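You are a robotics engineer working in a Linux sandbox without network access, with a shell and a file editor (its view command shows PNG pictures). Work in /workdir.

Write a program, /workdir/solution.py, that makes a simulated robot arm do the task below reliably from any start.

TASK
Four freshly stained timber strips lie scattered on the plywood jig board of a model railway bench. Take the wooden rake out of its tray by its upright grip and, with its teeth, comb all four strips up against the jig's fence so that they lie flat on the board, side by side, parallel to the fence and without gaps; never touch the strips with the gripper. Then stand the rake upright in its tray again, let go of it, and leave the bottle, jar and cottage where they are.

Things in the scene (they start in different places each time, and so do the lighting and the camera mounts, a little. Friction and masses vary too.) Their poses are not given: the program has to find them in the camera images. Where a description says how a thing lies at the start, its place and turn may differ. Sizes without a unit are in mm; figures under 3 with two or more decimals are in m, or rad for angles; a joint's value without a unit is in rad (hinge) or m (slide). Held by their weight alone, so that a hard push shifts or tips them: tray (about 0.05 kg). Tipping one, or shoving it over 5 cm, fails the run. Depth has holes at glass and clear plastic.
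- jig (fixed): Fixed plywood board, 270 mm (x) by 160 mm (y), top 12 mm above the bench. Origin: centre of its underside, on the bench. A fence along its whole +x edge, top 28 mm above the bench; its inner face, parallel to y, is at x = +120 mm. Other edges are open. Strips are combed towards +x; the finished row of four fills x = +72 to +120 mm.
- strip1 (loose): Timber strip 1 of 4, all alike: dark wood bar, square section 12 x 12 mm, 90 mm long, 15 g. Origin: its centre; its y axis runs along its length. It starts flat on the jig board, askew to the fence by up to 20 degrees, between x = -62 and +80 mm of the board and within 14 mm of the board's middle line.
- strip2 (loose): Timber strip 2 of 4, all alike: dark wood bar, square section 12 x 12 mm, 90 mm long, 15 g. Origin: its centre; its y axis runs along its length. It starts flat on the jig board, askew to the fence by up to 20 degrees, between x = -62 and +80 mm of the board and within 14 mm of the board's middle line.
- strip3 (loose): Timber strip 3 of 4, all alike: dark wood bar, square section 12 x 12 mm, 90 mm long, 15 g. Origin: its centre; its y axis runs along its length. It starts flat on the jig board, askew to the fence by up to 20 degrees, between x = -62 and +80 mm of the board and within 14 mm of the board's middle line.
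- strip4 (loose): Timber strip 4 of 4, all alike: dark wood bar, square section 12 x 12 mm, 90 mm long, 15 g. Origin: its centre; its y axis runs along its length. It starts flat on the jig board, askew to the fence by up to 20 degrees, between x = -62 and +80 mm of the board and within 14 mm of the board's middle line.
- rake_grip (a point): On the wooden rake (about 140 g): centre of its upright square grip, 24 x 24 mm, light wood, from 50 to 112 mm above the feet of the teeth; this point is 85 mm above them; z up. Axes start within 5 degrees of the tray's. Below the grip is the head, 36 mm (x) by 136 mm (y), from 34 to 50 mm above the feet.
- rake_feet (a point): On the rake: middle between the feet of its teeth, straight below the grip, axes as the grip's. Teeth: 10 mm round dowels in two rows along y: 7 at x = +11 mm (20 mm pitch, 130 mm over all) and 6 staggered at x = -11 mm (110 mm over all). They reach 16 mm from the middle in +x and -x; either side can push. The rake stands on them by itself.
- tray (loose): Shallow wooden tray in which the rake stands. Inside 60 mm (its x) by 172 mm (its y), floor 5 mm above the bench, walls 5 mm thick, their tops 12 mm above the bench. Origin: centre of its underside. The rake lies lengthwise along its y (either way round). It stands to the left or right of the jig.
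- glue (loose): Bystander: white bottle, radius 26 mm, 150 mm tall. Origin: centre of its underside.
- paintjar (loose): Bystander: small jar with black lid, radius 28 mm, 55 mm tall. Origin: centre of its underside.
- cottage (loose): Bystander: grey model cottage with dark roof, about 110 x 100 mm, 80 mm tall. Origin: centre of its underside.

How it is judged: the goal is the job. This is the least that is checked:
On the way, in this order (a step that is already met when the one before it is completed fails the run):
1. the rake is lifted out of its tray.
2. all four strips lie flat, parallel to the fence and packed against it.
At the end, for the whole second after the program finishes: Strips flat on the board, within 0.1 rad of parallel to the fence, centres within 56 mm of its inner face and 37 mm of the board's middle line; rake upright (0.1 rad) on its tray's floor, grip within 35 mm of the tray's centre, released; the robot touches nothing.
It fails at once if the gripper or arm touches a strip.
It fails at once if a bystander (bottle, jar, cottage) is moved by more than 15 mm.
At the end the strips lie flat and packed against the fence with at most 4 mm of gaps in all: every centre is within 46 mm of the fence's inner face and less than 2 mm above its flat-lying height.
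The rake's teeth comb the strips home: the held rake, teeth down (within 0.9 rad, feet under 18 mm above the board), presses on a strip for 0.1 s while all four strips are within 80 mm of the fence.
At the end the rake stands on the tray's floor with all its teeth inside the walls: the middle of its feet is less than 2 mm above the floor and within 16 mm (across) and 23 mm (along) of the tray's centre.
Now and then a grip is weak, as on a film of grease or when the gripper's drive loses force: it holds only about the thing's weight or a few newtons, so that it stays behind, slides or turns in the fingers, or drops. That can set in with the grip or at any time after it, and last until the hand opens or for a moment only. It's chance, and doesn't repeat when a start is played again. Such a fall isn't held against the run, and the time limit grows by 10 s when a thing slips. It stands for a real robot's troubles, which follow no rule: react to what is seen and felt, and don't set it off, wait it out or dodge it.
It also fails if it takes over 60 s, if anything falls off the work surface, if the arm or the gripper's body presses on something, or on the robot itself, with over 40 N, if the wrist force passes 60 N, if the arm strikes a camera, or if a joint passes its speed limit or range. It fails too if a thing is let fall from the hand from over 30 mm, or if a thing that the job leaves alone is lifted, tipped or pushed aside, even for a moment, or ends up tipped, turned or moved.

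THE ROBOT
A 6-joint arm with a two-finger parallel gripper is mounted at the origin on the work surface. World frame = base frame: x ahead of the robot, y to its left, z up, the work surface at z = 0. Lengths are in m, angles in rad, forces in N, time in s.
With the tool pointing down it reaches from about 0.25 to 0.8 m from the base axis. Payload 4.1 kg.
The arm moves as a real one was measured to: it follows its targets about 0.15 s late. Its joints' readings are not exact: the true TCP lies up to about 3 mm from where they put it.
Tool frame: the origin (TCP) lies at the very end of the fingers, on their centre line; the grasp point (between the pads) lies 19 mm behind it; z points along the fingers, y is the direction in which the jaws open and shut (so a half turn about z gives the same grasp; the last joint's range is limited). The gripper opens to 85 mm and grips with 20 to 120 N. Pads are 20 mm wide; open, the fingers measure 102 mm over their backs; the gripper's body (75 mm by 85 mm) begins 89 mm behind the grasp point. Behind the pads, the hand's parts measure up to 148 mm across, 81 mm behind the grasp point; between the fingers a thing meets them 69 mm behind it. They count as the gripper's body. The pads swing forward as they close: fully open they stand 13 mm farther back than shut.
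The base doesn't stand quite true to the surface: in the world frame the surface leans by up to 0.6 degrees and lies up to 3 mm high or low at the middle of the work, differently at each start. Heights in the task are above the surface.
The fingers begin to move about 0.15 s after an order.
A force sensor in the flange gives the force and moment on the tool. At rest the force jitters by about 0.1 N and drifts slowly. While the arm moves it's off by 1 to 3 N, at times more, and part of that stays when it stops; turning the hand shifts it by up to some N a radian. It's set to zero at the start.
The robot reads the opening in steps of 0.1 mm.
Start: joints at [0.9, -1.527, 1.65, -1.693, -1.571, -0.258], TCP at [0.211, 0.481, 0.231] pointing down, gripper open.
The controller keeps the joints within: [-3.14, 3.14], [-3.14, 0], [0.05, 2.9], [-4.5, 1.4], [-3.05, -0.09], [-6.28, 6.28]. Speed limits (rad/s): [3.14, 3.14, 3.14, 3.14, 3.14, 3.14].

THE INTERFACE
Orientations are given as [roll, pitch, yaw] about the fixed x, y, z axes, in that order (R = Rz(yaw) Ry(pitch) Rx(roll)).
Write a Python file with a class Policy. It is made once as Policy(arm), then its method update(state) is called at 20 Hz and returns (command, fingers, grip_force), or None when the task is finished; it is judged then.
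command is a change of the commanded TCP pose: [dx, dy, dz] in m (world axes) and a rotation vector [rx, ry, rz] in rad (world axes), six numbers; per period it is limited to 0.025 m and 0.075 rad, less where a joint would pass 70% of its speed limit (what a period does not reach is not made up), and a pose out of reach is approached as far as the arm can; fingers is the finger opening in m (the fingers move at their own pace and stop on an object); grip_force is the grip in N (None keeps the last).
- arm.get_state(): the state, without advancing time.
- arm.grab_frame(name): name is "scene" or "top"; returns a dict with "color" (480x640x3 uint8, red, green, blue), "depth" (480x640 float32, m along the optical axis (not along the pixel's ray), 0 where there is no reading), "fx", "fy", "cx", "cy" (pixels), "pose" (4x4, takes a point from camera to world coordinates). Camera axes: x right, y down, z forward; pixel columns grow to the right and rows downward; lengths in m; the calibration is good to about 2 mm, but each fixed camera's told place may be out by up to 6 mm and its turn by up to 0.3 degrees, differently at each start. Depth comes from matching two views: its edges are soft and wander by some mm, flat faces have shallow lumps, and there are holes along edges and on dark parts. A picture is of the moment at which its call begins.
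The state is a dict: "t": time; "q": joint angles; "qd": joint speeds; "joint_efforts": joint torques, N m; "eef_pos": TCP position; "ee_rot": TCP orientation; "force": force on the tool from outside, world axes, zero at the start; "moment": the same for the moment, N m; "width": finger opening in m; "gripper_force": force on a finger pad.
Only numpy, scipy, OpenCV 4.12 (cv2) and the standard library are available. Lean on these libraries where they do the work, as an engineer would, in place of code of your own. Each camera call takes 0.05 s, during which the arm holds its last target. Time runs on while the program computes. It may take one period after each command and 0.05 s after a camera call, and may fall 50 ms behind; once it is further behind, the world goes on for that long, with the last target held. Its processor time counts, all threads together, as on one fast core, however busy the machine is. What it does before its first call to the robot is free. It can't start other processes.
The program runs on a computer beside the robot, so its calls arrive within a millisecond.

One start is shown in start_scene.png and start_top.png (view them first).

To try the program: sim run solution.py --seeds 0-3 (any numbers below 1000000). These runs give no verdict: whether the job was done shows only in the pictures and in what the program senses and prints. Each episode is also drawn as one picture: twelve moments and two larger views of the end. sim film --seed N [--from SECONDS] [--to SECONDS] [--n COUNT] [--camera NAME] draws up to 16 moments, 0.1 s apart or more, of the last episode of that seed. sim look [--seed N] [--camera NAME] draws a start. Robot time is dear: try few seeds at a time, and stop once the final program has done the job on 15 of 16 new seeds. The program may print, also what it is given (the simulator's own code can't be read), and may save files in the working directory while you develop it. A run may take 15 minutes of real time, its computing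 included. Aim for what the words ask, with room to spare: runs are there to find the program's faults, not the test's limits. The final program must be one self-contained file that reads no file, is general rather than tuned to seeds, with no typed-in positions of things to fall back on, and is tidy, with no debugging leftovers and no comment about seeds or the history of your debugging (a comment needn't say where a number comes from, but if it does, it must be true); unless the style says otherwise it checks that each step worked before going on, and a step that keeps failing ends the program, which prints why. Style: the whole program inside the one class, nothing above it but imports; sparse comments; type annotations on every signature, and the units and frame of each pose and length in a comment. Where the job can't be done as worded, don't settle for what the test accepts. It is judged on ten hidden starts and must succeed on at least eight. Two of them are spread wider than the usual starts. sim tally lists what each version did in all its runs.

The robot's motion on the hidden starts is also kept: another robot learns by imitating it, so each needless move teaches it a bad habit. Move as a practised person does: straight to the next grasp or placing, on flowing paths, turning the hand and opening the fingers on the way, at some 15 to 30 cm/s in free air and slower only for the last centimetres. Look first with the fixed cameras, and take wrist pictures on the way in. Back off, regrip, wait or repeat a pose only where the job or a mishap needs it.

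View /workdir/start_scene.png

View /workdir/start_top.png

```bash
cd /workdir; ls -la; sim --help; sim run --help; sim look --help; sim film --help; python3 -c "import cv2,scipy,sys;print(cv2.__version__,scipy.__version__,sys.version)"; python3 -c "import matplotlib"; nproc
```

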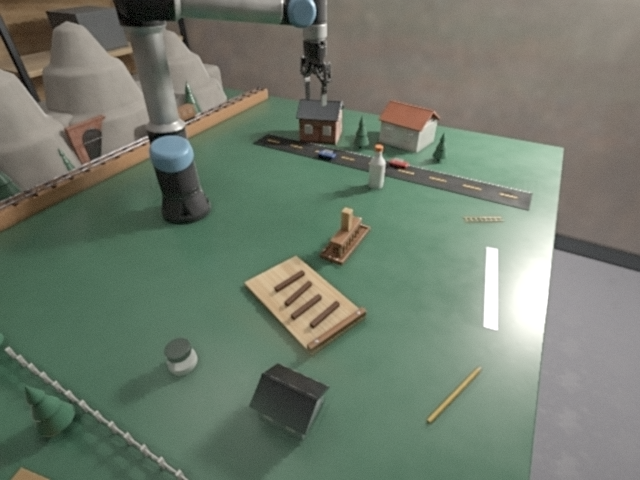

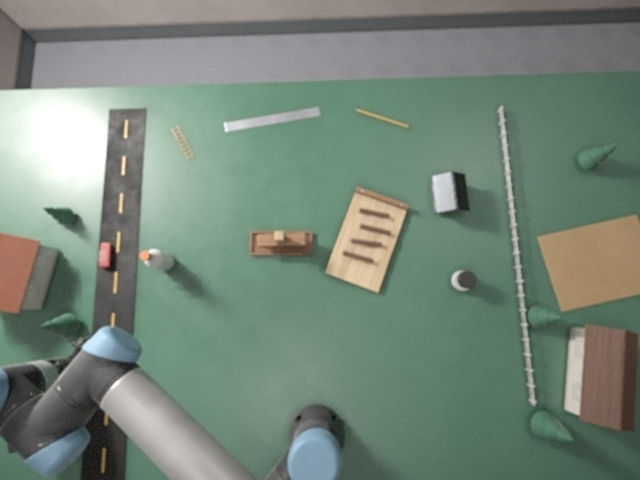

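```text
total 776
drwxr-xr-x  3 agent agent   4096 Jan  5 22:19 .
drwxr-xr-x 23 root  root    4096 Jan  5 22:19 ..
drwxr-xr-x  2 agent agent   4096 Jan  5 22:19 pics
-rw-r--r--  1 agent agent 404613 Jan  1  1970 start_scene.png
-rw-r--r--  1 agent agent 376135 Jan  1  1970 start_top.png
usage: sim [-h] {run,look,film,tally} ...

positional arguments:
  {run,look,film,tally}

options:
  -h, --help            show this help message and exit
usage: sim run [-h] [--seeds SEEDS] [--film] program

positional arguments:
  program

options:
  -h, --help     show this help message and exit
  --seeds SEEDS
  --film
usage: sim look [-h] [--seed SEED] [--camera CAMERA]

options:
  -h, --help       show this help message and exit
  --seed SEED
  --camera CAMERA
usage: sim film [-h] [--seed SEED] [--from START] [--to STOP] [--n N]
                [--camera CAMERA]

options:
  -h, --help       show this help message and exit
  --seed SEED
  --from START
  --to STOP
  --n N
  --camera CAMERA
4.12.0 1.16.1 3.13.15 (main, Aug  5 2026, 12:25:43) [GCC 15.3.0]
4
Traceback (most recent call last):
  File "<string>", line 1, in <module>
    import matplotlib
ModuleNotFoundError: No module named 'matplotlib'
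```

```bash
cd /workdir; mkdir -p data; cat > cap.py <<'E'
import numpy as np, pickle, time, os
class Policy:
    def __init__(s, arm): s.arm=arm
    def update(s, st):
        fr={n:[s.arm.grab_frame(n) for _ in range(3)] for n in ("top","scene")}
        k=int(abs(fr['top'][0]['pose'][:3,3].sum())*1e7)%100000
        pickle.dump((st,fr),open(f'/workdir/data/{k}.pkl','wb'))
        print('key',k, st)
        return None
E
time sim run cap.py --seeds 0-7; ls pics data; sim look --seed 20
```

```text
seed 0: ran (1.6 s)
  peaks (forces smoothed over 0.04 s; joint_speed as a share of its limit): {'wrist_N': 0.02, 'joint_speed': 0.0}
  printed:
    key 95009 {'t': 0.0, 'q': array([ 0.899892, -1.527108,  1.649616, -1.6932  , -1.5708  , -0.25812 ]), 'qd': array([ 0.00048983, -0.00021765, -0.00103756, -0.00102944, -0.00080868,
           -0.0002171 ]), 'joint_efforts': array([ 7.60520014e-03, -2.50268504e+01, -2.29288908e+01, -2.55225672e+00,
           -8.34258771e-03,  1.71428884e-02]), 'eef_pos': array([0.21061096, 0.48088238, 0.23115494]), 'ee_rot': array([-3.14156957e+00,  1.01808248e-04,  1.15801200e+00]), 'force': array([0., 0., 0.]), 'moment': array([-4.26964389e-05, -6.00752536e-04,  3.63401457e-04]), 'gripper_force': 0.0, 'width': 0.085412}
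seed 1: ran (1.6 s)
  peaks (forces smoothed over 0.04 s; joint_speed as a share of its limit): {'wrist_N': 0.03, 'joint_speed': 0.0}
  printed:
    key 99459 {'t': 0.0, 'q': array([ 0.899904, -1.527096,  1.649604, -1.693212, -1.5708  , -0.258096]), 'qd': array([ 4.71164350e-05,  2.70039262e-04, -7.88443255e-04,  1.51319810e-04,
            1.81254794e-03,  7.14143864e-04]), 'joint_efforts': array([ -0.20607886, -24.68116373, -22.9485982 ,  -2.56220272,
             0.03477306,   0.03990117]), 'eef_pos': array([0.21061066, 0.4808918 , 0.23115592]), 'ee_rot': array([-3.14157264e+00,  9.02062690e-05,  1.15800000e+00]), 'force': array([0., 0., 0.]), 'moment': array([0.00696306, 0.00464177, 0.00262376]), 'gripper_force': 0.0, 'width': 0.085412}
seed 2: ran (1.6 s)
  peaks (forces smoothed over 0.04 s; joint_speed as a share of its limit): {'wrist_N': 0.02, 'joint_speed': 0.0}
  printed:
    key 96283 {'t': 0.0, 'q': array([ 0.899916, -1.527096,  1.649604, -1.6932  , -1.570812, -0.258084]), 'qd': array([-0.00021694, -0.00031154,  0.00136114, -0.00039138,  0.00126595,
           -0.00103905]), 'joint_efforts': array([ 6.21141089e-02, -2.52136758e+01, -2.29203885e+01, -2.54897961e+00,
           -3.26983272e-03, -3.09024460e-02]), 'eef_pos': array([0.21060549, 0.48088912, 0.23115472]), 'ee_rot': array([-3.14158118e+00,  1.04871820e-04,  1.15800000e+00]), 'force': array([0., 0., 0.]), 'moment': array([-0.00010689,  0.00101158,  0.00076283]), 'gripper_force': 0.0, 'width': 0.085412}
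seed 3: ran (1.6 s)
  peaks (forces smoothed over 0.04 s; joint_speed as a share of its limit): {'wrist_N': 0.02, 'joint_speed': 0.0}
  printed:
    key 82500 {'t': 0.0, 'q': array([ 0.899904, -1.527096,  1.649592, -1.6932  , -1.570776, -0.258096]), 'qd': array([-3.23031696e-04,  6.24035394e-04,  9.84348980e-05,  7.26269826e-04,
           -5.83098098e-04, -6.04159771e-04]), 'joint_efforts': array([ 2.80011212e-01, -2.53557802e+01, -2.29208292e+01, -2.49740800e+00,
            3.19700811e-02, -6.17089765e-03]), 'eef_pos': array([0.21060522, 0.48089685, 0.23116058]), 'ee_rot': array([-3.14154943e+00,  8.40805070e-05,  1.15800000e+00]), 'force': array([0., 0., 0.]), 'moment': array([-0.00548163,  0.00085857,  0.00417879]), 'gripper_force': 0.0, 'width': 0.085412}
seed 4: ran (1.6 s)
  peaks (forces smoothed over 0.04 s; joint_speed as a share of its limit): {'wrist_N': 0.03, 'joint_speed': 0.0}
  printed:
    key 24915 {'t': 0.0, 'q': array([ 0.899904, -1.527096,  1.649604, -1.693188, -1.570788, -0.258096]), 'qd': array([-0.00018027,  0.00026486, -0.0010682 ,  0.000327  , -0.00103781,
            0.00050945]), 'joint_efforts': array([-1.46974192e-01, -2.47750994e+01, -2.29793289e+01, -2.55160612e+00,
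           -4.25696056e-02, -2.34327126e-02]), 'eef_pos': array([0.21060316, 0.4808883 , 0.23115352]), 'ee_rot': array([-3.14155491e+00,  1.10348453e-04,  1.15800000e+00]), 'force': array([0., 0., 0.]), 'moment': array([ 0.0009724 , -0.00181871,  0.00851067]), 'gripper_force': 0.0, 'width': 0.085412}
seed 5: ran (1.6 s)
  peaks (forces smoothed over 0.04 s; joint_speed as a share of its limit): {'wrist_N': 0.03, 'joint_speed': 0.0}
  printed:
    key 93715 {'t': 0.0, 'q': array([ 0.899904, -1.527108,  1.649604, -1.693212, -1.570788, -0.25812 ]), 'qd': array([ 0.00028012,  0.00101126, -0.00069034, -0.00063369, -0.00017843,
            0.00015472]), 'joint_efforts': array([-4.46094630e-03, -2.53288099e+01, -2.29722698e+01, -2.51208853e+00,
           -5.75229346e-02,  1.99812925e-02]), 'eef_pos': array([0.21060725, 0.48089346, 0.23116201]), 'ee_rot': array([-3.14156410e+00,  7.55401702e-05,  1.15802400e+00]), 'force': array([0., 0., 0.]), 'moment': array([-0.00819059, -0.00288072, -0.00069877]), 'gripper_force': 0.0, 'width': 0.085412}
seed 6: ran (1.6 s)
  peaks (forces smoothed over 0.04 s; joint_speed as a share of its limit): {'wrist_N': 0.02, 'joint_speed': 0.0}
  printed:
    key 41362 {'t': 0.0, 'q': array([ 0.899892, -1.527108,  1.649604, -1.6932  , -1.570812, -0.258084]), 'qd': array([-0.00046222,  0.00094232,  0.00018199, -0.00086268, -0.00033663,
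            0.00024247]), 'joint_efforts': array([-2.07652551e-01, -2.48599378e+01, -2.29640077e+01, -2.50803200e+00,
            3.16150316e-02,  1.91690391e-02]), 'eef_pos': array([0.21061652, 0.48088343, 0.23116081]), 'ee_rot': array([-3.14158424e+00,  9.32692508e-05,  1.15797600e+00]), 'force': array([0., 0., 0.]), 'moment': array([ 0.00101307, -0.00548127,  0.00377954]), 'gripper_force': 0.0, 'width': 0.085412}
seed 7: ran (1.6 s)
  peaks (forces smoothed over 0.04 s; joint_speed as a share of its limit): {'wrist_N': 0.02, 'joint_speed': 0.0}
  printed:
    key 36529 {'t': 0.0, 'q': array([ 0.899892, -1.527096,  1.649604, -1.693224, -1.570788, -0.258108]), 'qd': array([-3.89611430e-04,  2.13473169e-04, -2.50299774e-04,  4.14963839e-05,
            9.82335403e-04, -6.50758281e-04]), 'joint_efforts': array([  0.13724854, -25.31426273, -22.94564885,  -2.44620634,
            -0.03352753,  -0.05961386]), 'eef_pos': array([0.21061583, 0.48089447, 0.23115712]), 'ee_rot': array([-3.14156410e+00,  7.55405128e-05,  1.15800000e+00]), 'force': array([0., 0., 0.]), 'moment': array([ 0.00645927, -0.00225143, -0.00596387]), 'gripper_force': 0.0, 'width': 0.085412}
8 run
data:
24915.pkl
36529.pkl
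41362.pkl
82500.pkl
93715.pkl
95009.pkl
96283.pkl
99459.pkl

pics:
picture: /workdir/pics/look_1.png

real	0m10.477s
user	0m0.030s
sys	0m0.000s
```

```bash
cd /workdir; i=0; for k in 95009 99459 96283 82500 24915 93715 41362 36529; do mv data/$k.pkl data/s$i.pkl; i=$((i+1)); done
cat > v.py <<'E'
import pickle,numpy as np,cv2
np.set_printoptions(precision=3,suppress=True)
T=[];S=[]
for i in range(8):
    st,fr=pickle.load(open(f'data/s{i}.pkl','rb'))
    T.append(fr['top'][0]['color'][:,:,::-1]);S.append(fr['scene'][0]['color'][:,:,::-1])
    if i<2:
        for n in fr: f=fr[n][0];print(n,f['fx'],f['fy'],f['cx'],f['cy'],'\n',f['pose']); d=fr[n][0]['depth']-fr[n][1]['depth'];print(np.percentile(abs(d),[50,90]))
g=lambda L:np.vstack([np.hstack(L[:3]),np.hstack(L[3:6]),np.hstack(L[6:]+[L[0]*0])])
cv2.imwrite('pics/T.png',g(T));cv2.imwrite('pics/S.png',g(S))
E
python3 v.py
```

View /workdir/pics/T.png

View /workdir/pics/S.png

```text
top 412.56291432675755 412.56291432675755 311.22182169438014 235.0672179849744 
 [[-0.007 -0.983  0.182  0.314]
 [-1.     0.008  0.002 -0.03 ]
 [-0.004 -0.182 -0.983  1.206]
 [ 0.     0.     0.     1.   ]]
[0.003 0.008]
scene 374.4277409618908 374.4277409618908 320.2547662536107 240.33620390776537 
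 [[ 0.872  0.31  -0.378  0.877]
 [ 0.489 -0.549  0.678 -0.673]
 [ 0.003 -0.777 -0.63   0.69 ]
 [ 0.     0.     0.     1.   ]]
[0.003 0.012]
top 412.56291432675755 412.56291432675755 311.22182169438014 235.0672179849744 
 [[-0.02  -0.983  0.183  0.306]
 [-1.     0.02   0.    -0.012]
 [-0.004 -0.182 -0.983  1.226]
 [ 0.     0.     0.     1.   ]]
[0.003 0.008]
scene 374.4277409618908 374.4277409618908 320.2547662536107 240.33620390776537 
 [[ 0.877  0.286 -0.386  0.885]
 [ 0.48  -0.522  0.705 -0.69 ]
 [-0.    -0.804 -0.595  0.65 ]
 [ 0.     0.     0.     1.   ]]
[0.003 0.01 ]
```

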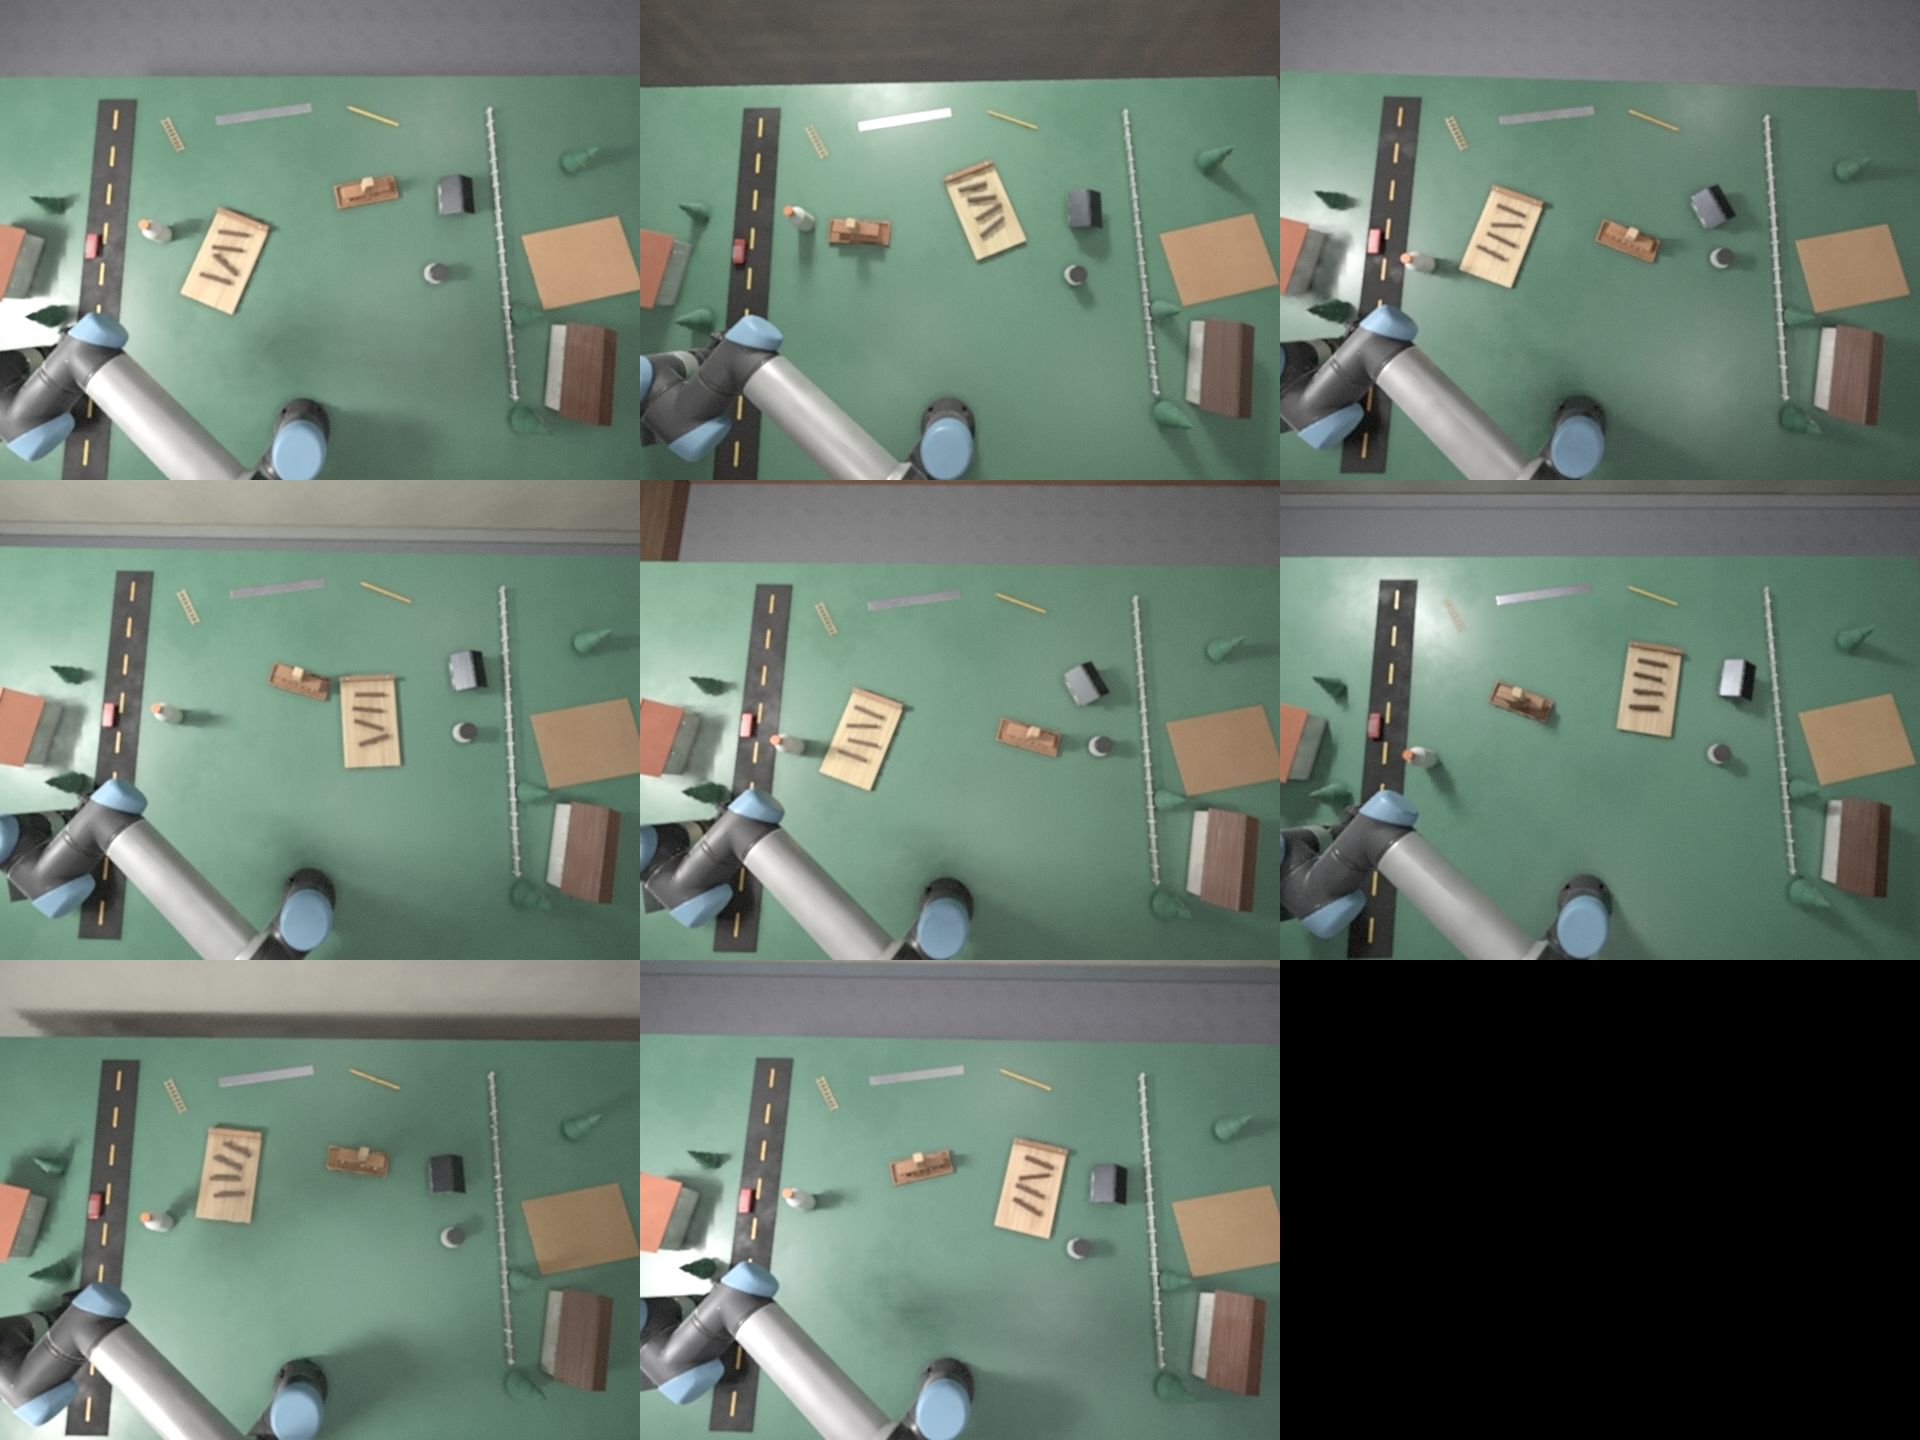

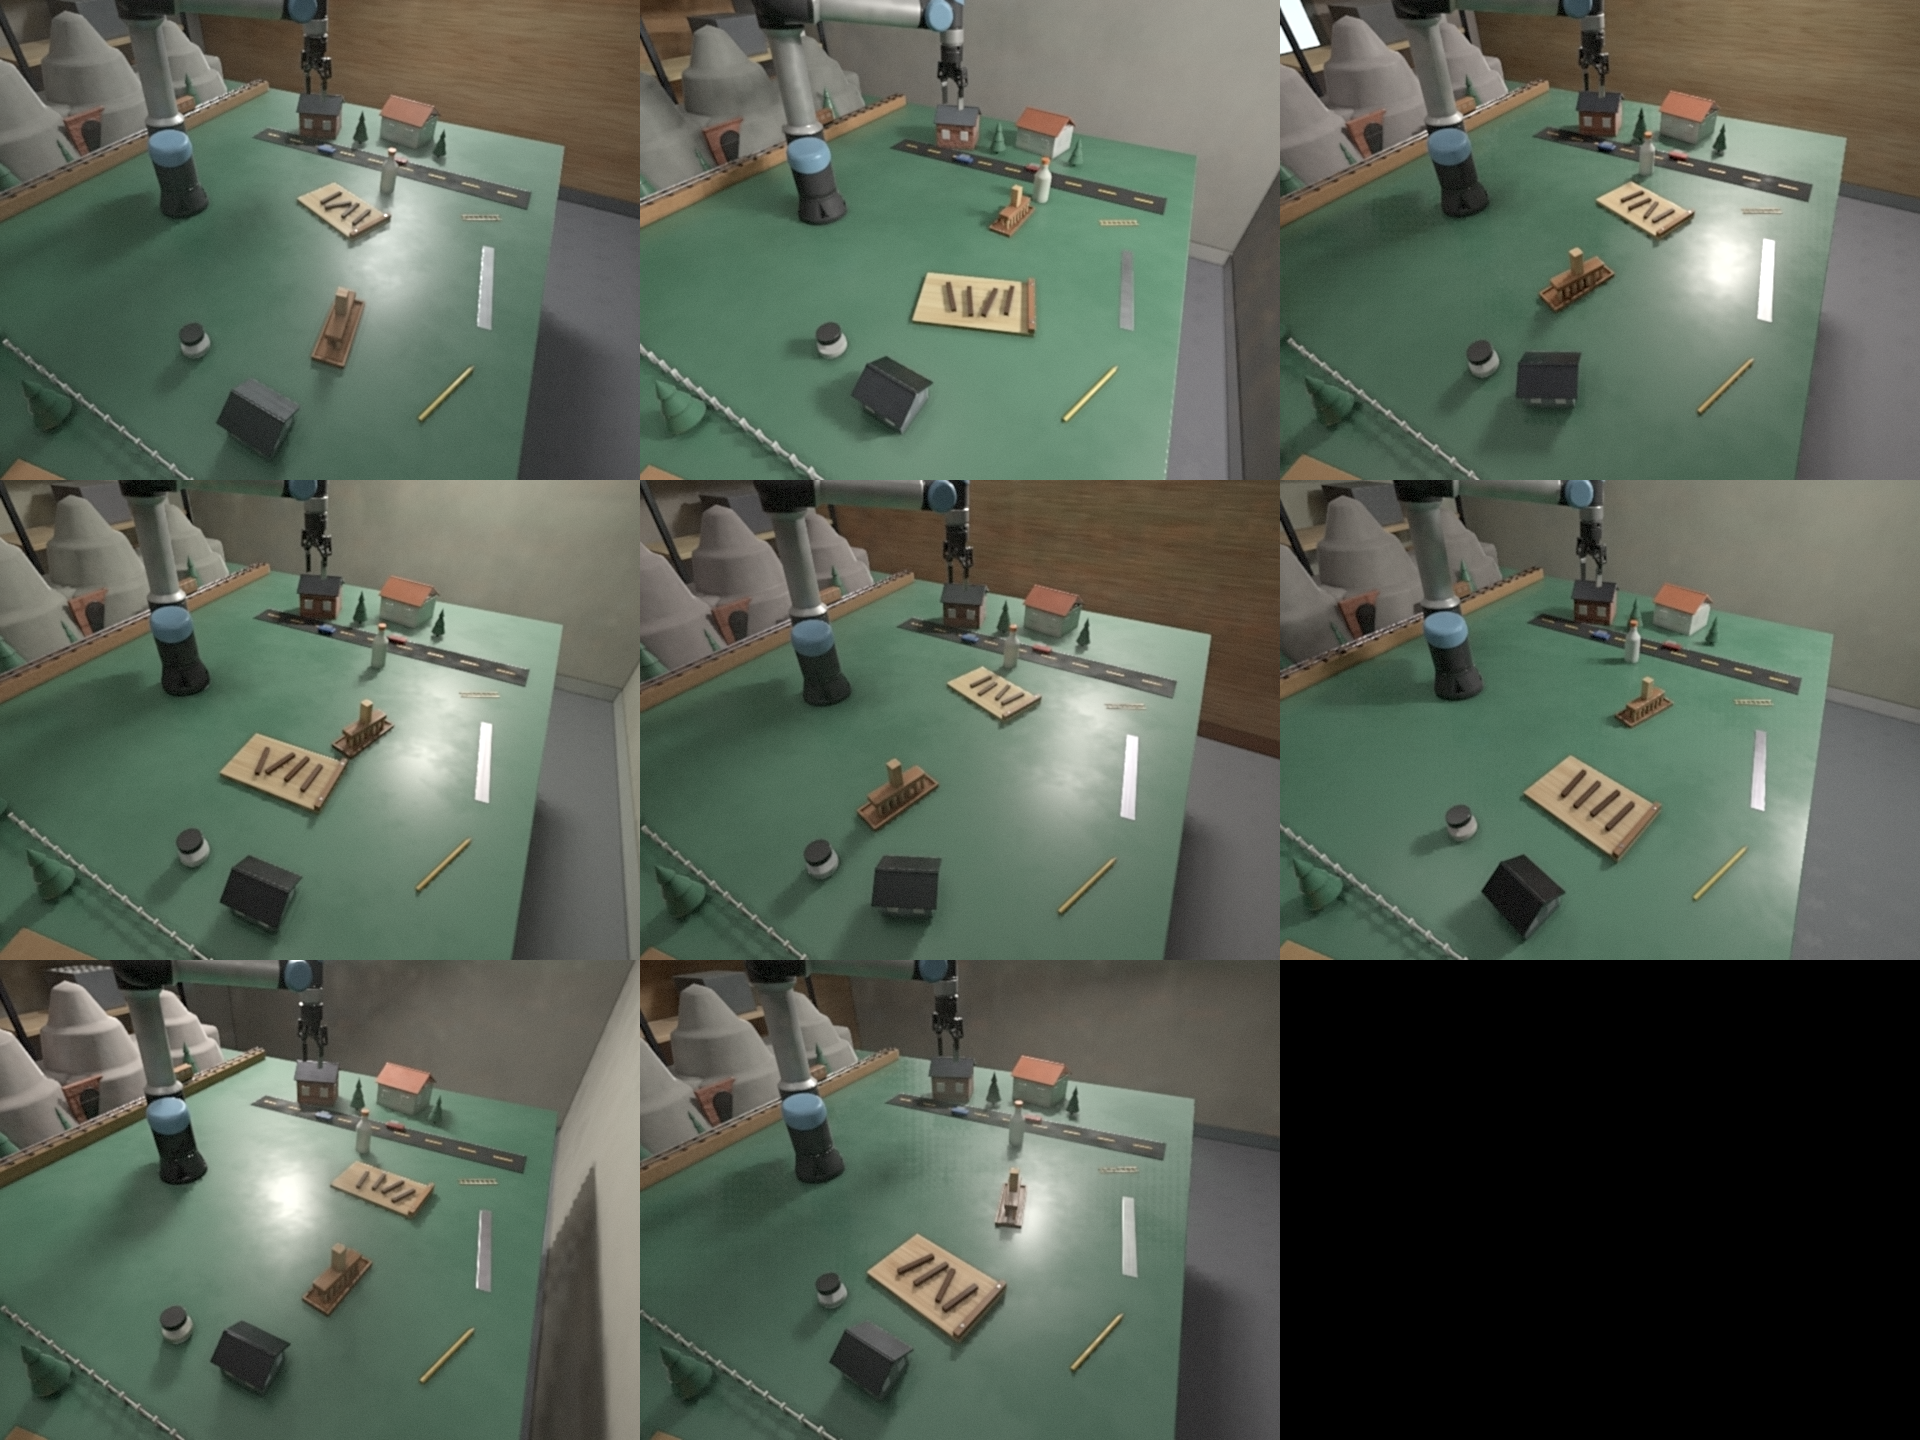

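```bash
cd /workdir; cat > v2.py <<'E'
import pickle,numpy as np,cv2
np.set_printoptions(precision=4,suppress=True)
def cloud(f):
    v,u=np.mgrid[:480,:640];d=f['depth']
    P=np.stack([(u-f['cx'])/f['fx']*d,(v-f['cy'])/f['fy']*d,d],-1)
    return P@f['pose'][:3,:3].T+f['pose'][:3,3]
rows=[]
for i in range(8):
    st,fr=pickle.load(open(f'data/s{i}.pkl','rb'))
    row=[]
    for n in fr:
        f=fr[n][0];P=cloud(f)
        m=(f['depth']>0)&(P[...,0]>.25)&(P[...,0]<.8)&(abs(P[...,1])<.42)&(abs(P[...,2])<.03)
        c=f['color'].astype(int);m&=c[...,1]>c[...,0]+10
        Q=P[m];A=np.c_[Q[:,0]-.52,Q[:,1],np.ones(len(Q))];k=np.ones(len(Q),bool)
        for _ in range(4):
            w=np.linalg.lstsq(A[k],Q[k,2],rcond=None)[0];r=Q[:,2]-A@w;k=abs(r)<2.5*r[k].std()
        print(i,n,w,r[k].std())
        h=P[...,2]-(w[0]*(P[...,0]-.52)+w[1]*P[...,1]+w[2])
        H=cv2.applyColorMap(np.clip((h+.01)/.13*255,0,255).astype('u1'),cv2.COLORMAP_TURBO);H[f['depth']==0]=0
        if i==3:
            sl=(slice(170,300),slice(255,415)) if n=='top' else (slice(205,340),slice(210,400))
            rows.append(np.hstack([cv2.resize(x[sl],(900,700),interpolation=cv2.INTER_CUBIC if x is not H else 0) for x in (f['color'][:,:,::-1],H)]))
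cv2.imwrite('pics/z.png',np.vstack(rows))
E
python3 v2.py
```

View /workdir/pics/z.png

```text
0 top [-0.0007  0.0068  0.0053] 0.002561860085165831
0 scene [-0.005   0.0091  0.0087] 0.0016178342021841642
1 top [-0.0101  0.0047  0.002 ] 0.002681533553788998
1 scene [-0.008   0.0029 -0.0041] 0.0016421592153870004
2 top [0.0048 0.0078 0.0034] 0.0026409094321702986
2 scene [ 0.0025  0.0113 -0.0019] 0.001630248609760306
3 top [ 0.0086  0.0001 -0.0013] 0.0026620639348708974
3 scene [ 0.0111  0.0009 -0.0032] 0.0015471620887638668
4 top [-0.0086 -0.0022  0.0001] 0.0027427237850916504
4 scene [-0.0089 -0.0006  0.0037] 0.0016485546918363252
5 top [-0.0011  0.009  -0.0035] 0.002585601634896931
5 scene [-0.0035  0.0072 -0.0038] 0.0017178066974376188
6 top [-0.0064 -0.0025  0.004 ] 0.0025969187729768303
6 scene [-0.0052  0.0022  0.0034] 0.0016178561105606544
7 top [ 0.0087  0.0072 -0.0031] 0.002665086153763028
7 scene [0.0013 0.0092 0.0023] 0.0015071256851415362
```

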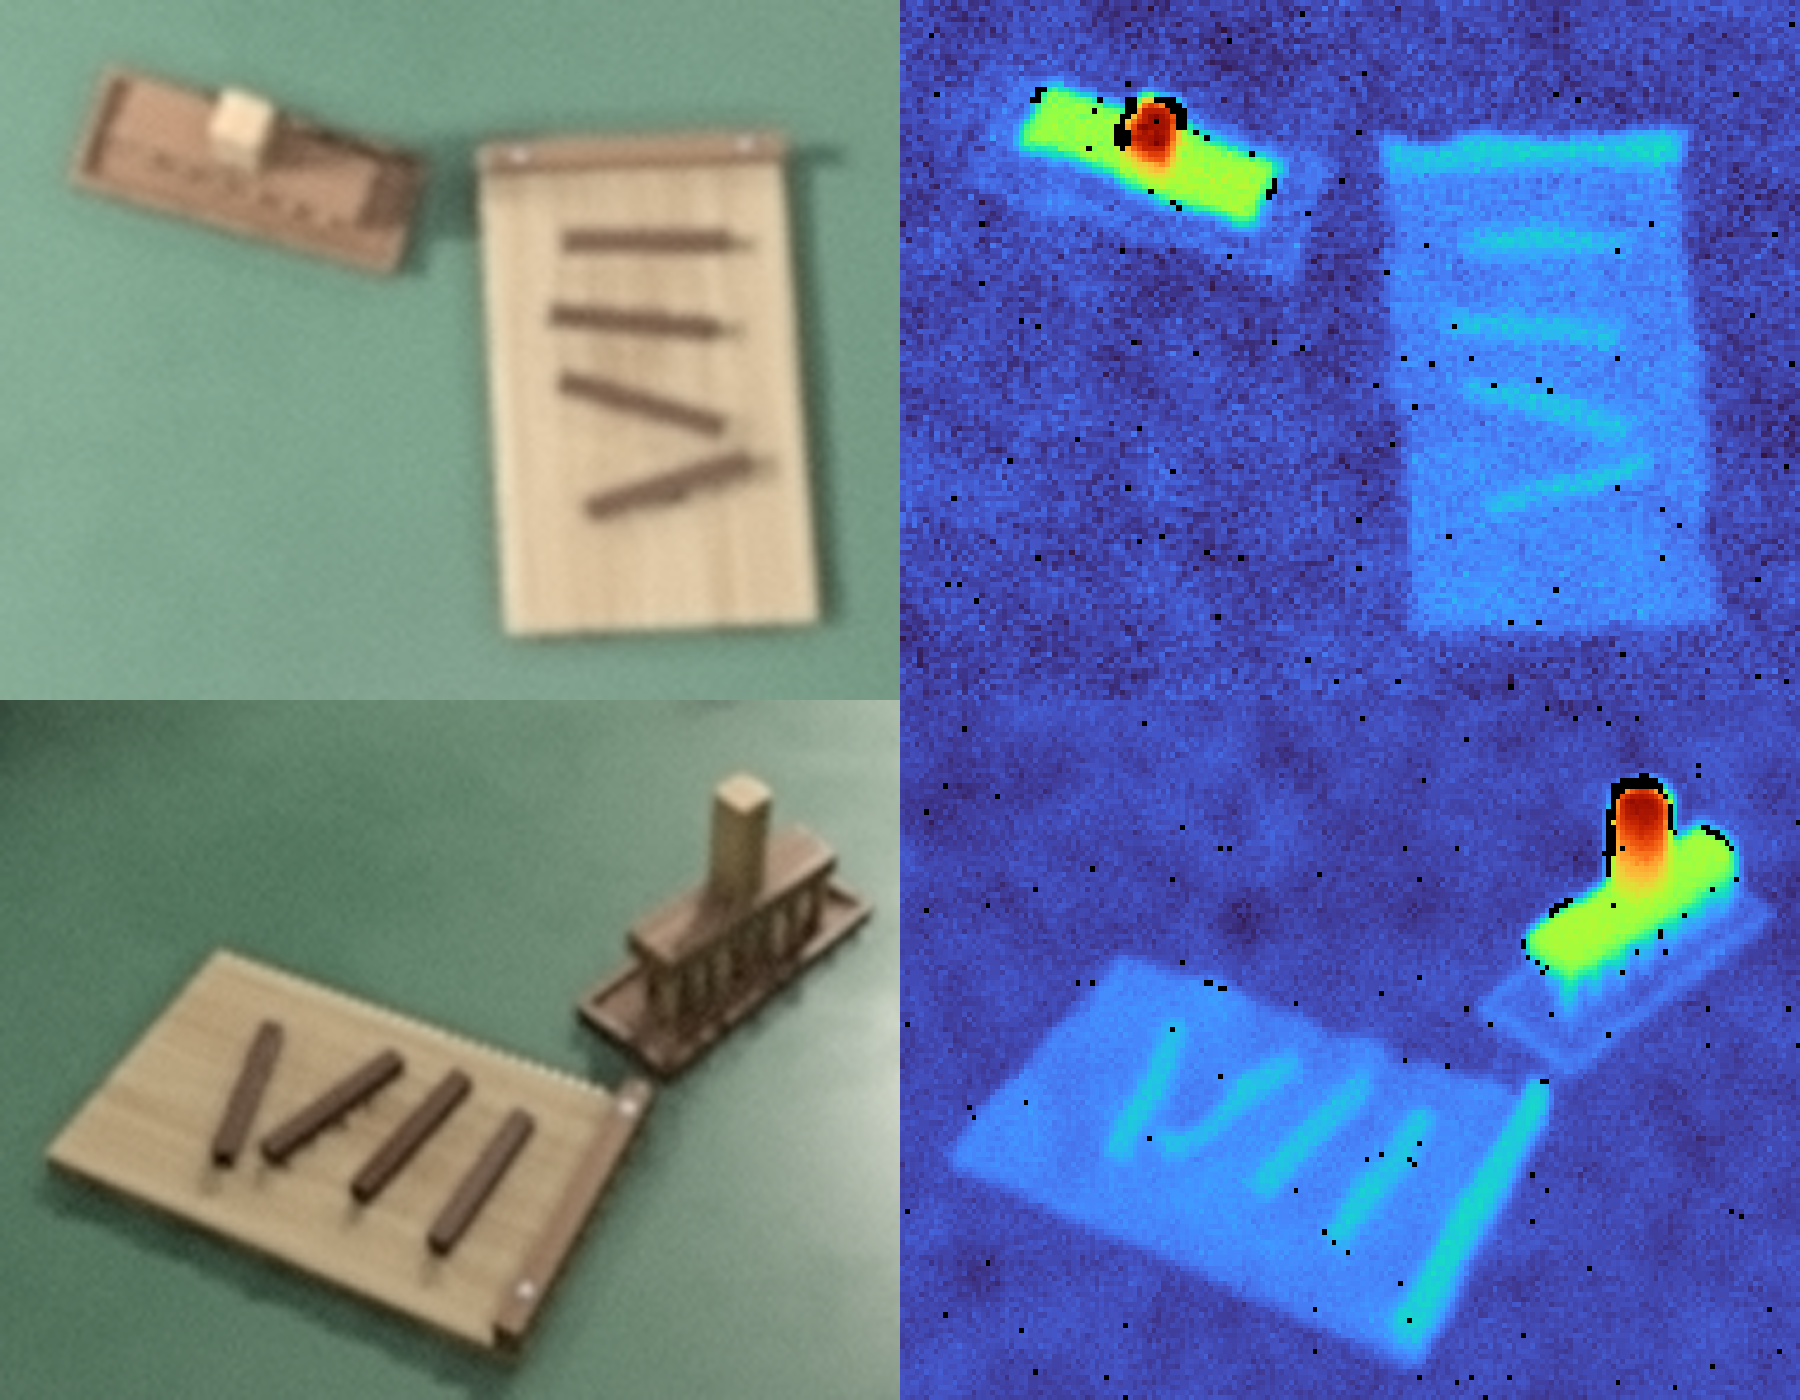

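```bash
cd /workdir; cat > per.py <<'E'
from __future__ import annotations
import cv2
import numpy as np
from scipy.optimize import least_squares
from scipy.spatial.transform import Rotation

class Policy:
    CAMERAS = ("top", "scene")
    RAKE_BOXES = np.array([[[0, 0, 0.081], [0.012, 0.012, 0.031]],
                           [[0, 0, 0.042], [0.018, 0.068, 0.008]],
                           [[0, 0, 0.017], [0.015, 0.063, 0.017]]])
    @staticmethod
    def _pose(position, yaw=0.0):
        pose = np.eye(4)
        pose[:3, :3] = Rotation.from_euler("z", yaw).as_matrix()
        pose[:3, 3] = position
        return pose
    @staticmethod
    def _yaw(pose): return float(np.arctan2(-pose[0, 1], pose[1, 1]))
    @staticmethod
    def _out_of(pose, p): return p @ pose[:3, :3].T + pose[:3, 3]
    @staticmethod
    def _into(pose, p): return (p - pose[:3, 3]) @ pose[:3, :3]

    def _view(self, frame, mount):
        depth = frame["depth"]
        rows, cols = np.ogrid[:depth.shape[0], :depth.shape[1]]
        rays = [((cols - frame["cx"]) / frame["fx"]).astype(np.float32), ((rows - frame["cy"]) / frame["fy"]).astype(np.float32)]
        cloud = cv2.transform(cv2.merge([rays[0] * depth, rays[1] * depth, depth]), mount[:3])
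        red, green, blue = cv2.split(frame["color"].astype(np.float32))
        warmth, light = 2 * red - green - blue, red + green + blue
        reach = cv2.magnitude(cloud[..., 0], cloud[..., 1])
        keep = (depth > 0) & (cloud[..., 0] > 0.15) & (reach < 0.95) & (abs(cloud[..., 2] - 0.1) < 0.13)
        return {**frame, "pose": mount, "warmth": warmth, "light": light, "points": cloud[keep], "wood": (warmth > 0.04 * light)[keep]}

    def _bench_plane(self, view):
        points = view["points"][~view["wood"]][::7].astype(float)
        points = points[(points[:, 2] < 0.03) & (abs(points[:, 1]) < 0.5)]
        inliers = points
        for _ in range(4):
            centre = inliers.mean(0)
            normal = np.linalg.eigh(np.cov(inliers.T))[1][:, 0]
            gap = abs((points - centre) @ normal)
            inliers = points[gap < 3.5 * np.median(gap)]
        return centre, normal * np.sign(normal[2])

    def _sample(self, view, layer, points):
        local = self._into(view["pose"], points)
        cols = view["fx"] * local[..., 0] / local[..., 2] + view["cx"]
        rows = view["fy"] * local[..., 1] / local[..., 2] + view["cy"]
        return cv2.remap(view[layer], cols.astype(np.float32), rows.astype(np.float32), cv2.INTER_LINEAR)

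    def _rectangles(self, points):
        cell = 0.004
        cells = ((points[:, :2] + [0, 1]) / cell).astype(int)
        grid = np.zeros((250, 500), np.uint8)
        grid[cells[:, 0], cells[:, 1]] = 1
        for op in (cv2.MORPH_CLOSE, cv2.MORPH_OPEN):
            grid = cv2.morphologyEx(grid, op, np.ones((3, 3), np.uint8))
        labels = cv2.connectedComponents(grid)[1][cells[:, 0], cells[:, 1]]
        for label in np.unique(labels[labels > 0]):
            blob = points[labels == label]
            centre, size, angle = cv2.minAreaRect(blob[:, :2].astype(np.float32))
            yaw = np.radians(angle) + (np.pi / 2 if size[0] > size[1] else 0)
            yield self._pose([*centre, 0], yaw), np.sort(size), blob

    def _rake_distance(self, local):
        excess = abs(local[:, None] - self.RAKE_BOXES[:, 0]) - self.RAKE_BOXES[:, 1]
        return (np.linalg.norm(np.maximum(excess, 0), axis=2) + np.minimum(excess.max(2), 0)).min(1)

    def _fit_rake(self, points, guess, free):
        def moved(values):
            twist = np.zeros(6); twist[free] = values
            step = self._pose(twist[:3]); step[:3, :3] = Rotation.from_rotvec(20 * twist[3:]).as_matrix()
            return guess @ step
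        fit = least_squares(lambda v: self._rake_distance(self._into(moved(v), points)), np.zeros(len(free)), loss="soft_l1", f_scale=0.002, x_scale=0.005, max_nfev=20, ftol=1e-4)
        return moved(fit.x), float(np.mean(abs(fit.fun) < 0.004))

    def _fit_outline(self, view, guess, half, height=0.012):
        half = np.array([*half, 0])
        normals = np.repeat([[1, 0, 0], [-1, 0, 0], [0, 1, 0], [0, -1, 0]], 30, axis=0)
        along = np.tile(np.linspace(-0.85, 0.85, 30), 4)[:, None]
        edge = (normals + along * np.cross([0, 0, 1], normals)) * half
        facing = ((self._into(guess, view["pose"][:3, 3]) - edge) * normals).sum(1) > 0
        edge[~facing, 2] = height
        offsets = np.linspace(-0.012, 0.012, 25)
        for _ in range(3):
            probes = self._out_of(guess, edge[:, None] + offsets[:, None] * normals[:, None])
            profile = self._sample(view, "warmth", probes)
            inner, outer = profile[:, :5].mean(1, keepdims=True), profile[:, -4:].mean(1, keepdims=True)
            seen = ((inner > 5) & (outer < 5) & (inner - outer > 25))[:, 0]
            share = np.clip(((profile - outer)[seen] / (inner - outer)[seen] - 0.3) / 0.4, 0, 1)
            shift = (share.mean(1) - 0.5) * 0.025
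            model = np.c_[normals[:, :2], 10*np.cross(edge, normals)[:, 2]][seen]
            r = least_squares(lambda v: model @ v - shift, np.zeros(3), jac=lambda v: model.copy(), loss="soft_l1", f_scale=0.002)
            guess = guess @ self._pose([*r.x[:2], 0], 10*r.x[2])
        self.dbg=(seen.reshape(4,30).sum(1), [round(1e3*np.median(shift[(np.arange(120)//30)[seen]==k]).item(),1) for k in range(4)])
        return guess

    def survey(self, frames):
        planes = {n: self._bench_plane(self._view(f, f["pose"])) for n, f in frames.items()}
        origin, normal = np.mean(list(planes.values()), axis=0)
        self.bench = self._pose([0, 0, origin @ normal / normal[2]])
        self.bench[:3, :3] = Rotation.align_vectors(normal, [0, 0, 1])[0].as_matrix()
        self.mounts = {}
        for n, (centre, own) in planes.items():
            mount = frames[n]["pose"].copy()
            height = (mount[:3, 3] - centre) @ own
            mount[:3, :3] = Rotation.align_vectors(normal, own)[0].as_matrix() @ mount[:3, :3]
            mount = np.linalg.inv(self.bench) @ mount
            mount[2, 3] = height
            self.mounts[n] = mount
        views = {n: self._view(f, self.mounts[n]) for n, f in frames.items()}
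        wood = views["top"]["points"][views["top"]["wood"]]
        heads = [(abs(size - [0.036, 0.136]).sum(), pose) for pose, size, blob in self._rectangles(wood[wood[:, 2] > 0.042])]
        print(' heads',np.sort([h[0] for h in heads])[:3])
        rake = min(heads, key=lambda h: h[0])[1]
        rake = self._pose([*rake[:2,3],0.005],(self._yaw(rake)+np.pi/2)%np.pi-np.pi/2)
        low = wood[(wood[:, 2] > 0.006) & (wood[:, 2] < 0.036) & (abs(self._into(rake, wood)[:, :2]) > [0.045, 0.1]).any(1)]
        boards = [(abs(size - [0.16, 0.27]).sum(), pose, blob) for pose, size, blob in self._rectangles(low)]
        print(' boards',np.sort([h[0] for h in boards])[:3])
        _, jig, blob = min(boards, key=lambda h: h[0])
        l = self._into(jig, blob)
        jig = jig @ self._pose([0,0,0], np.pi/2*np.sign(l[l[:,1]>0.115,2].mean()-l[l[:,1]<-0.115,2].mean()))
        return views, rake, jig
if __name__=="__main__":
    import pickle,time
    np.set_printoptions(precision=3,suppress=True,linewidth=200)
    for i in range(8):
        st,fr=pickle.load(open(f'data/s{i}.pkl','rb'));p=Policy();print(i)
        t=time.process_time();views,rake,jig=p.survey({n:fr[n][0] for n in fr});print(' t',time.process_time()-t)
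        sh=lambda T:np.r_[T[:3,3]*1e3,Rotation.from_matrix(T[:3,:3]).as_euler('xyz',True)].round(1)
        for n,v in views.items():
            J=p._fit_outline(v,jig,(.135,.08));print('  ',n,'jig',sh(J)[[0,1,5]],p.dbg)
            T=p._fit_outline(v,p._pose([*rake[:2,3],0],p._yaw(rake)),(.035,.091));print('  ',n,'tray',sh(T)[[0,1,5]],p.dbg)
            w=v['points'][v['wood']];w=w[w[:,2]>.035];w=w[p._rake_distance(p._into(rake,w))<.02]
            t=time.process_time();R,s=p._fit_rake(w,rake,[0,1,5]);R6,s6=p._fit_rake(w,rake,list(range(6)));print('  ',n,'rake',sh(R)[[0,1,5]],round(s,2),len(w),sh(R6),'in tray',sh(np.linalg.inv(T)@R)[[0,1,5]],round(time.process_time()-t,3))
E
OMP_NUM_THREADS=1 OPENBLAS_NUM_THREADS=1 python3 per.py
```

```text
0
 heads [0.006 0.061 0.106]
 boards [0.022 0.294 0.341]
 t 0.056171130000000014
   top jig [462.9 223.6 -22.2] (array([30, 30, 30, 30]), [2.7, 2.8, 1.8, 1.8])
   top tray [ 664.5 -189.5   10.5] (array([29, 30, 30, 30]), [0.4, 0.4, -0.0, 2.0])
   top rake [ 663.  -182.8   12. ] 0.89 601 [ 660.9 -183.8    5.1   -0.3    2.8   12. ] in tray [-0.2  6.9  1.5] 0.019
   scene jig [463.9 222.3 -22.3] (array([ 0,  0, 27, 30]), [nan, nan, -0.5, -0.4])
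   scene tray [ 660.2 -190.9   10.5] (array([30, 30,  9, 30]), [0.5, 0.6, -1.0, 0.3])
   scene rake [ 658.  -185.8   13.3] 0.97 928 [ 657.3 -184.8    5.5    0.9    0.6   13.7] in tray [-1.2  5.4  2.8] 0.032
1
 heads [0.002 0.076 0.099]
 boards [0.015 0.314 0.341]
 t 0.050695440000000036
   top jig [ 614.3 -112.7   20.6] (array([30, 30, 30, 30]), [2.7, 2.7, 1.1, 1.1])
   top tray [550.9 264.2  -4. ] (array([30, 30, 30, 30]), [-0.3, 0.3, 0.3, 0.0])
   top rake [552.8 263.  -10.3] 0.84 569 [552.7 265.1   6.6   1.7   0.9 -10.7] in tray [ 2.  -1.  -6.3] 0.02
   scene jig [ 613.9 -115.8   20.5] (array([30, 30, 30, 30]), [2.5, 2.7, -0.7, -0.1])
   scene tray [552.6 263.7  -5.2] (array([30, 12,  9, 30]), [0.4, 0.2, -0.5, -0.6])
   scene rake [553.2 260.3  -5.8] 0.85 445 [551.2 261.7   3.8   1.    2.6  -5.3] in tray [ 0.9 -3.3 -0.6] 0.017
2
 heads [0.005 0.07  0.111]
 boards [0.019 0.121 0.26 ]
 t 0.04582719000000002
   top jig [531.6 242.7 -18.7] (array([30, 30, 30, 30]), [2.8, 2.9, 1.7, 1.5])
   top tray [ 522.5 -132.6  -20.9] (array([28, 30, 30, 30]), [0.0, 0.9, 1.4, 1.2])
   top rake [ 524.6 -137.2  -20.9] 0.86 550 [ 524.6 -136.9    3.8    0.6    0.1  -21.2] in tray [ 3.5 -3.6 -0. ] 0.021
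   scene jig [523.3 246.3 -18.6] (array([30, 30, 26, 30]), [-2.2, 1.3, 0.4, -0.4])
   scene tray [ 516.6 -131.   -20.9] (array([30,  4, 30, 30]), [-1.1, 1.6, 1.0, 0.6])
   scene rake [ 521.  -133.8  -25.3] 0.94 942 [ 522.2 -134.5    5.2   -0.1   -1.4  -25.4] in tray [ 5.1 -1.  -4.4] 0.026
3
 heads [0.012 0.101 0.11 ]
 boards [0.014 0.28  0.298]
 t 0.03521613000000001
   top jig [ 504.3 -173.8    3.8] (array([30, 30, 30, 30]), [2.5, 2.5, 1.7, 1.6])
   top tray [619.1  40.1 -16. ] (array([30, 30, 30, 30]), [0.3, 0.6, 0.9, 0.7])
   top rake [618.2  35.3 -22.2] 0.86 538 [616.7  34.2   3.8  -1.9   0.9 -22.1] in tray [ 0.4 -4.8 -6.1] 0.017
   scene jig [ 497.2 -169.5    4. ] (array([30, 30, 29, 30]), [-2.2, -0.5, 0.2, -1.2])
   scene tray [613.5  45.1 -16. ] (array([30,  8, 16, 22]), [-1.5, -0.6, -0.7, -1.1])
   scene rake [616.1  42.2 -20.1] 0.94 715 [614.   42.    5.4  -0.7   1.9 -20. ] in tray [ 3.2 -2.  -4.1] 0.018
4
 heads [0.014 0.095 0.103]
 boards [0.02  0.31  0.324]
 t 0.03522831999999998
   top jig [465.3 260.7 -19.4] (array([30, 30, 30, 30]), [2.4, 2.4, 1.4, 1.3])
   top tray [ 472.5 -236.   -15.2] (array([30, 30, 30, 30]), [0.1, 0.8, 0.8, 0.8])
   top rake [ 471.8 -237.5  -15. ] 0.84 629 [ 470.7 -236.1    3.7    1.     1.2  -15.4] in tray [-0.3 -1.7  0.2] 0.021
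   scene jig [461.1 265.7 -18.8] (array([30, 30, 22, 30]), [-1.7, 1.9, 1.1, -1.1])
   scene tray [ 470.2 -232.4  -14.6] (array([30,  4, 30, 30]), [-0.8, 0.1, 0.5, 0.3])
   scene rake [ 472.3 -233.8  -16.6] 0.95 1123 [ 471.3 -234.4    5.5   -0.8    0.7  -16.4] in tray [ 2.4 -0.9 -2. ] 0.029
5
 heads [0.008 0.071 0.096]
 boards [0.018 0.27  0.365]
 t 0.03408509000000004
   top jig [ 606.6 -203.3  -10.1] (array([30, 30, 30, 30]), [3.0, 2.9, 1.7, 1.5])
   top tray [569.6 184.6 -20.8] (array([30, 30, 30, 30]), [0.1, 1.3, 1.1, 0.1])
   top rake [574.5 177.3 -17.9] 0.82 560 [576.2 176.7   3.5  -0.3  -2.1 -17.7] in tray [ 7.2 -5.   3. ] 0.019
   scene jig [ 603.4 -197.4   -9.6] (array([30, 30, 30, 30]), [-0.5, 0.3, 0.4, -0.6])
   scene tray [568.1 188.3 -20. ] (array([30,  9, 19, 29]), [-1.7, 2.3, 1.2, -1.6])
   scene rake [570.5 184.1 -16.9] 0.93 551 [572.3 182.9   5.   -0.5  -2.1 -16.6] in tray [ 3.7 -3.1  3.1] 0.017
6
 heads [0.01  0.079 0.103]
 boards [0.02  0.293 0.329]
 t 0.03533662000000004
   top jig [599.4 220.9  -5.6] (array([30, 30, 30, 30]), [2.8, 3.1, 1.0, 1.0])
   top tray [ 644.9 -163.3   -7.6] (array([27, 30, 30, 30]), [0.3, 0.6, 1.7, 0.0])
   top rake [ 644.2 -171.9  -10.1] 0.87 633 [ 644.4 -171.7    4.7    0.    -0.2   -9.9] in tray [ 0.5 -8.6 -2.5] 0.017
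   scene jig [595.9 223.5  -5.5] (array([30, 30, 29, 30]), [-2.0, -0.3, -0.3, -1.1])
   scene tray [ 644.3 -161.2   -8.2] (array([30, 20, 30, 30]), [0.7, 2.3, 1.8, -0.9])
   scene rake [ 645.4 -169.7  -12.2] 0.96 1065 [ 644.5 -169.9    4.9   -0.3    0.8  -12.1] in tray [ 2.3 -8.3 -4. ] 0.022
7
 heads [0.007 0.098 0.113]
 boards [0.023 0.278 0.297]
 t 0.03662219000000011
   top jig [ 560.6 -238.1  -12.5] (array([30, 30, 30, 30]), [3.1, 3.2, 2.0, 1.9])
   top tray [611.9  93.5  14.9] (array([25, 30, 30, 30]), [0.4, 0.5, 1.4, 1.1])
   top rake [611.8  94.6  15.1] 0.86 587 [612.7  94.7   4.1   0.   -0.9  15.2] in tray [0.2 1.  0.3] 0.017
   scene jig [ 559.9 -232.1  -12.7] (array([30, 30, 29, 30]), [-1.5, -0.1, 0.1, -0.8])
   scene tray [615.   98.4  14.2] (array([ 9, 30,  0, 14]), [1.2, -0.3, nan, -1.2])
   scene rake [615.7  93.9  15.9] 0.93 500 [615.8  94.8   6.    0.6  -0.5  15.7] in tray [-0.4 -4.5  1.7] 0.018
numpy/_core/fromnumeric.py:3860: RuntimeWarning: Mean of empty slice.
  return _methods._mean(a, axis=axis, dtype=dtype,
numpy/_core/_methods.py:144: RuntimeWarning: invalid value encountered in divide
  ret = ret.dtype.type(ret / rcount)
```

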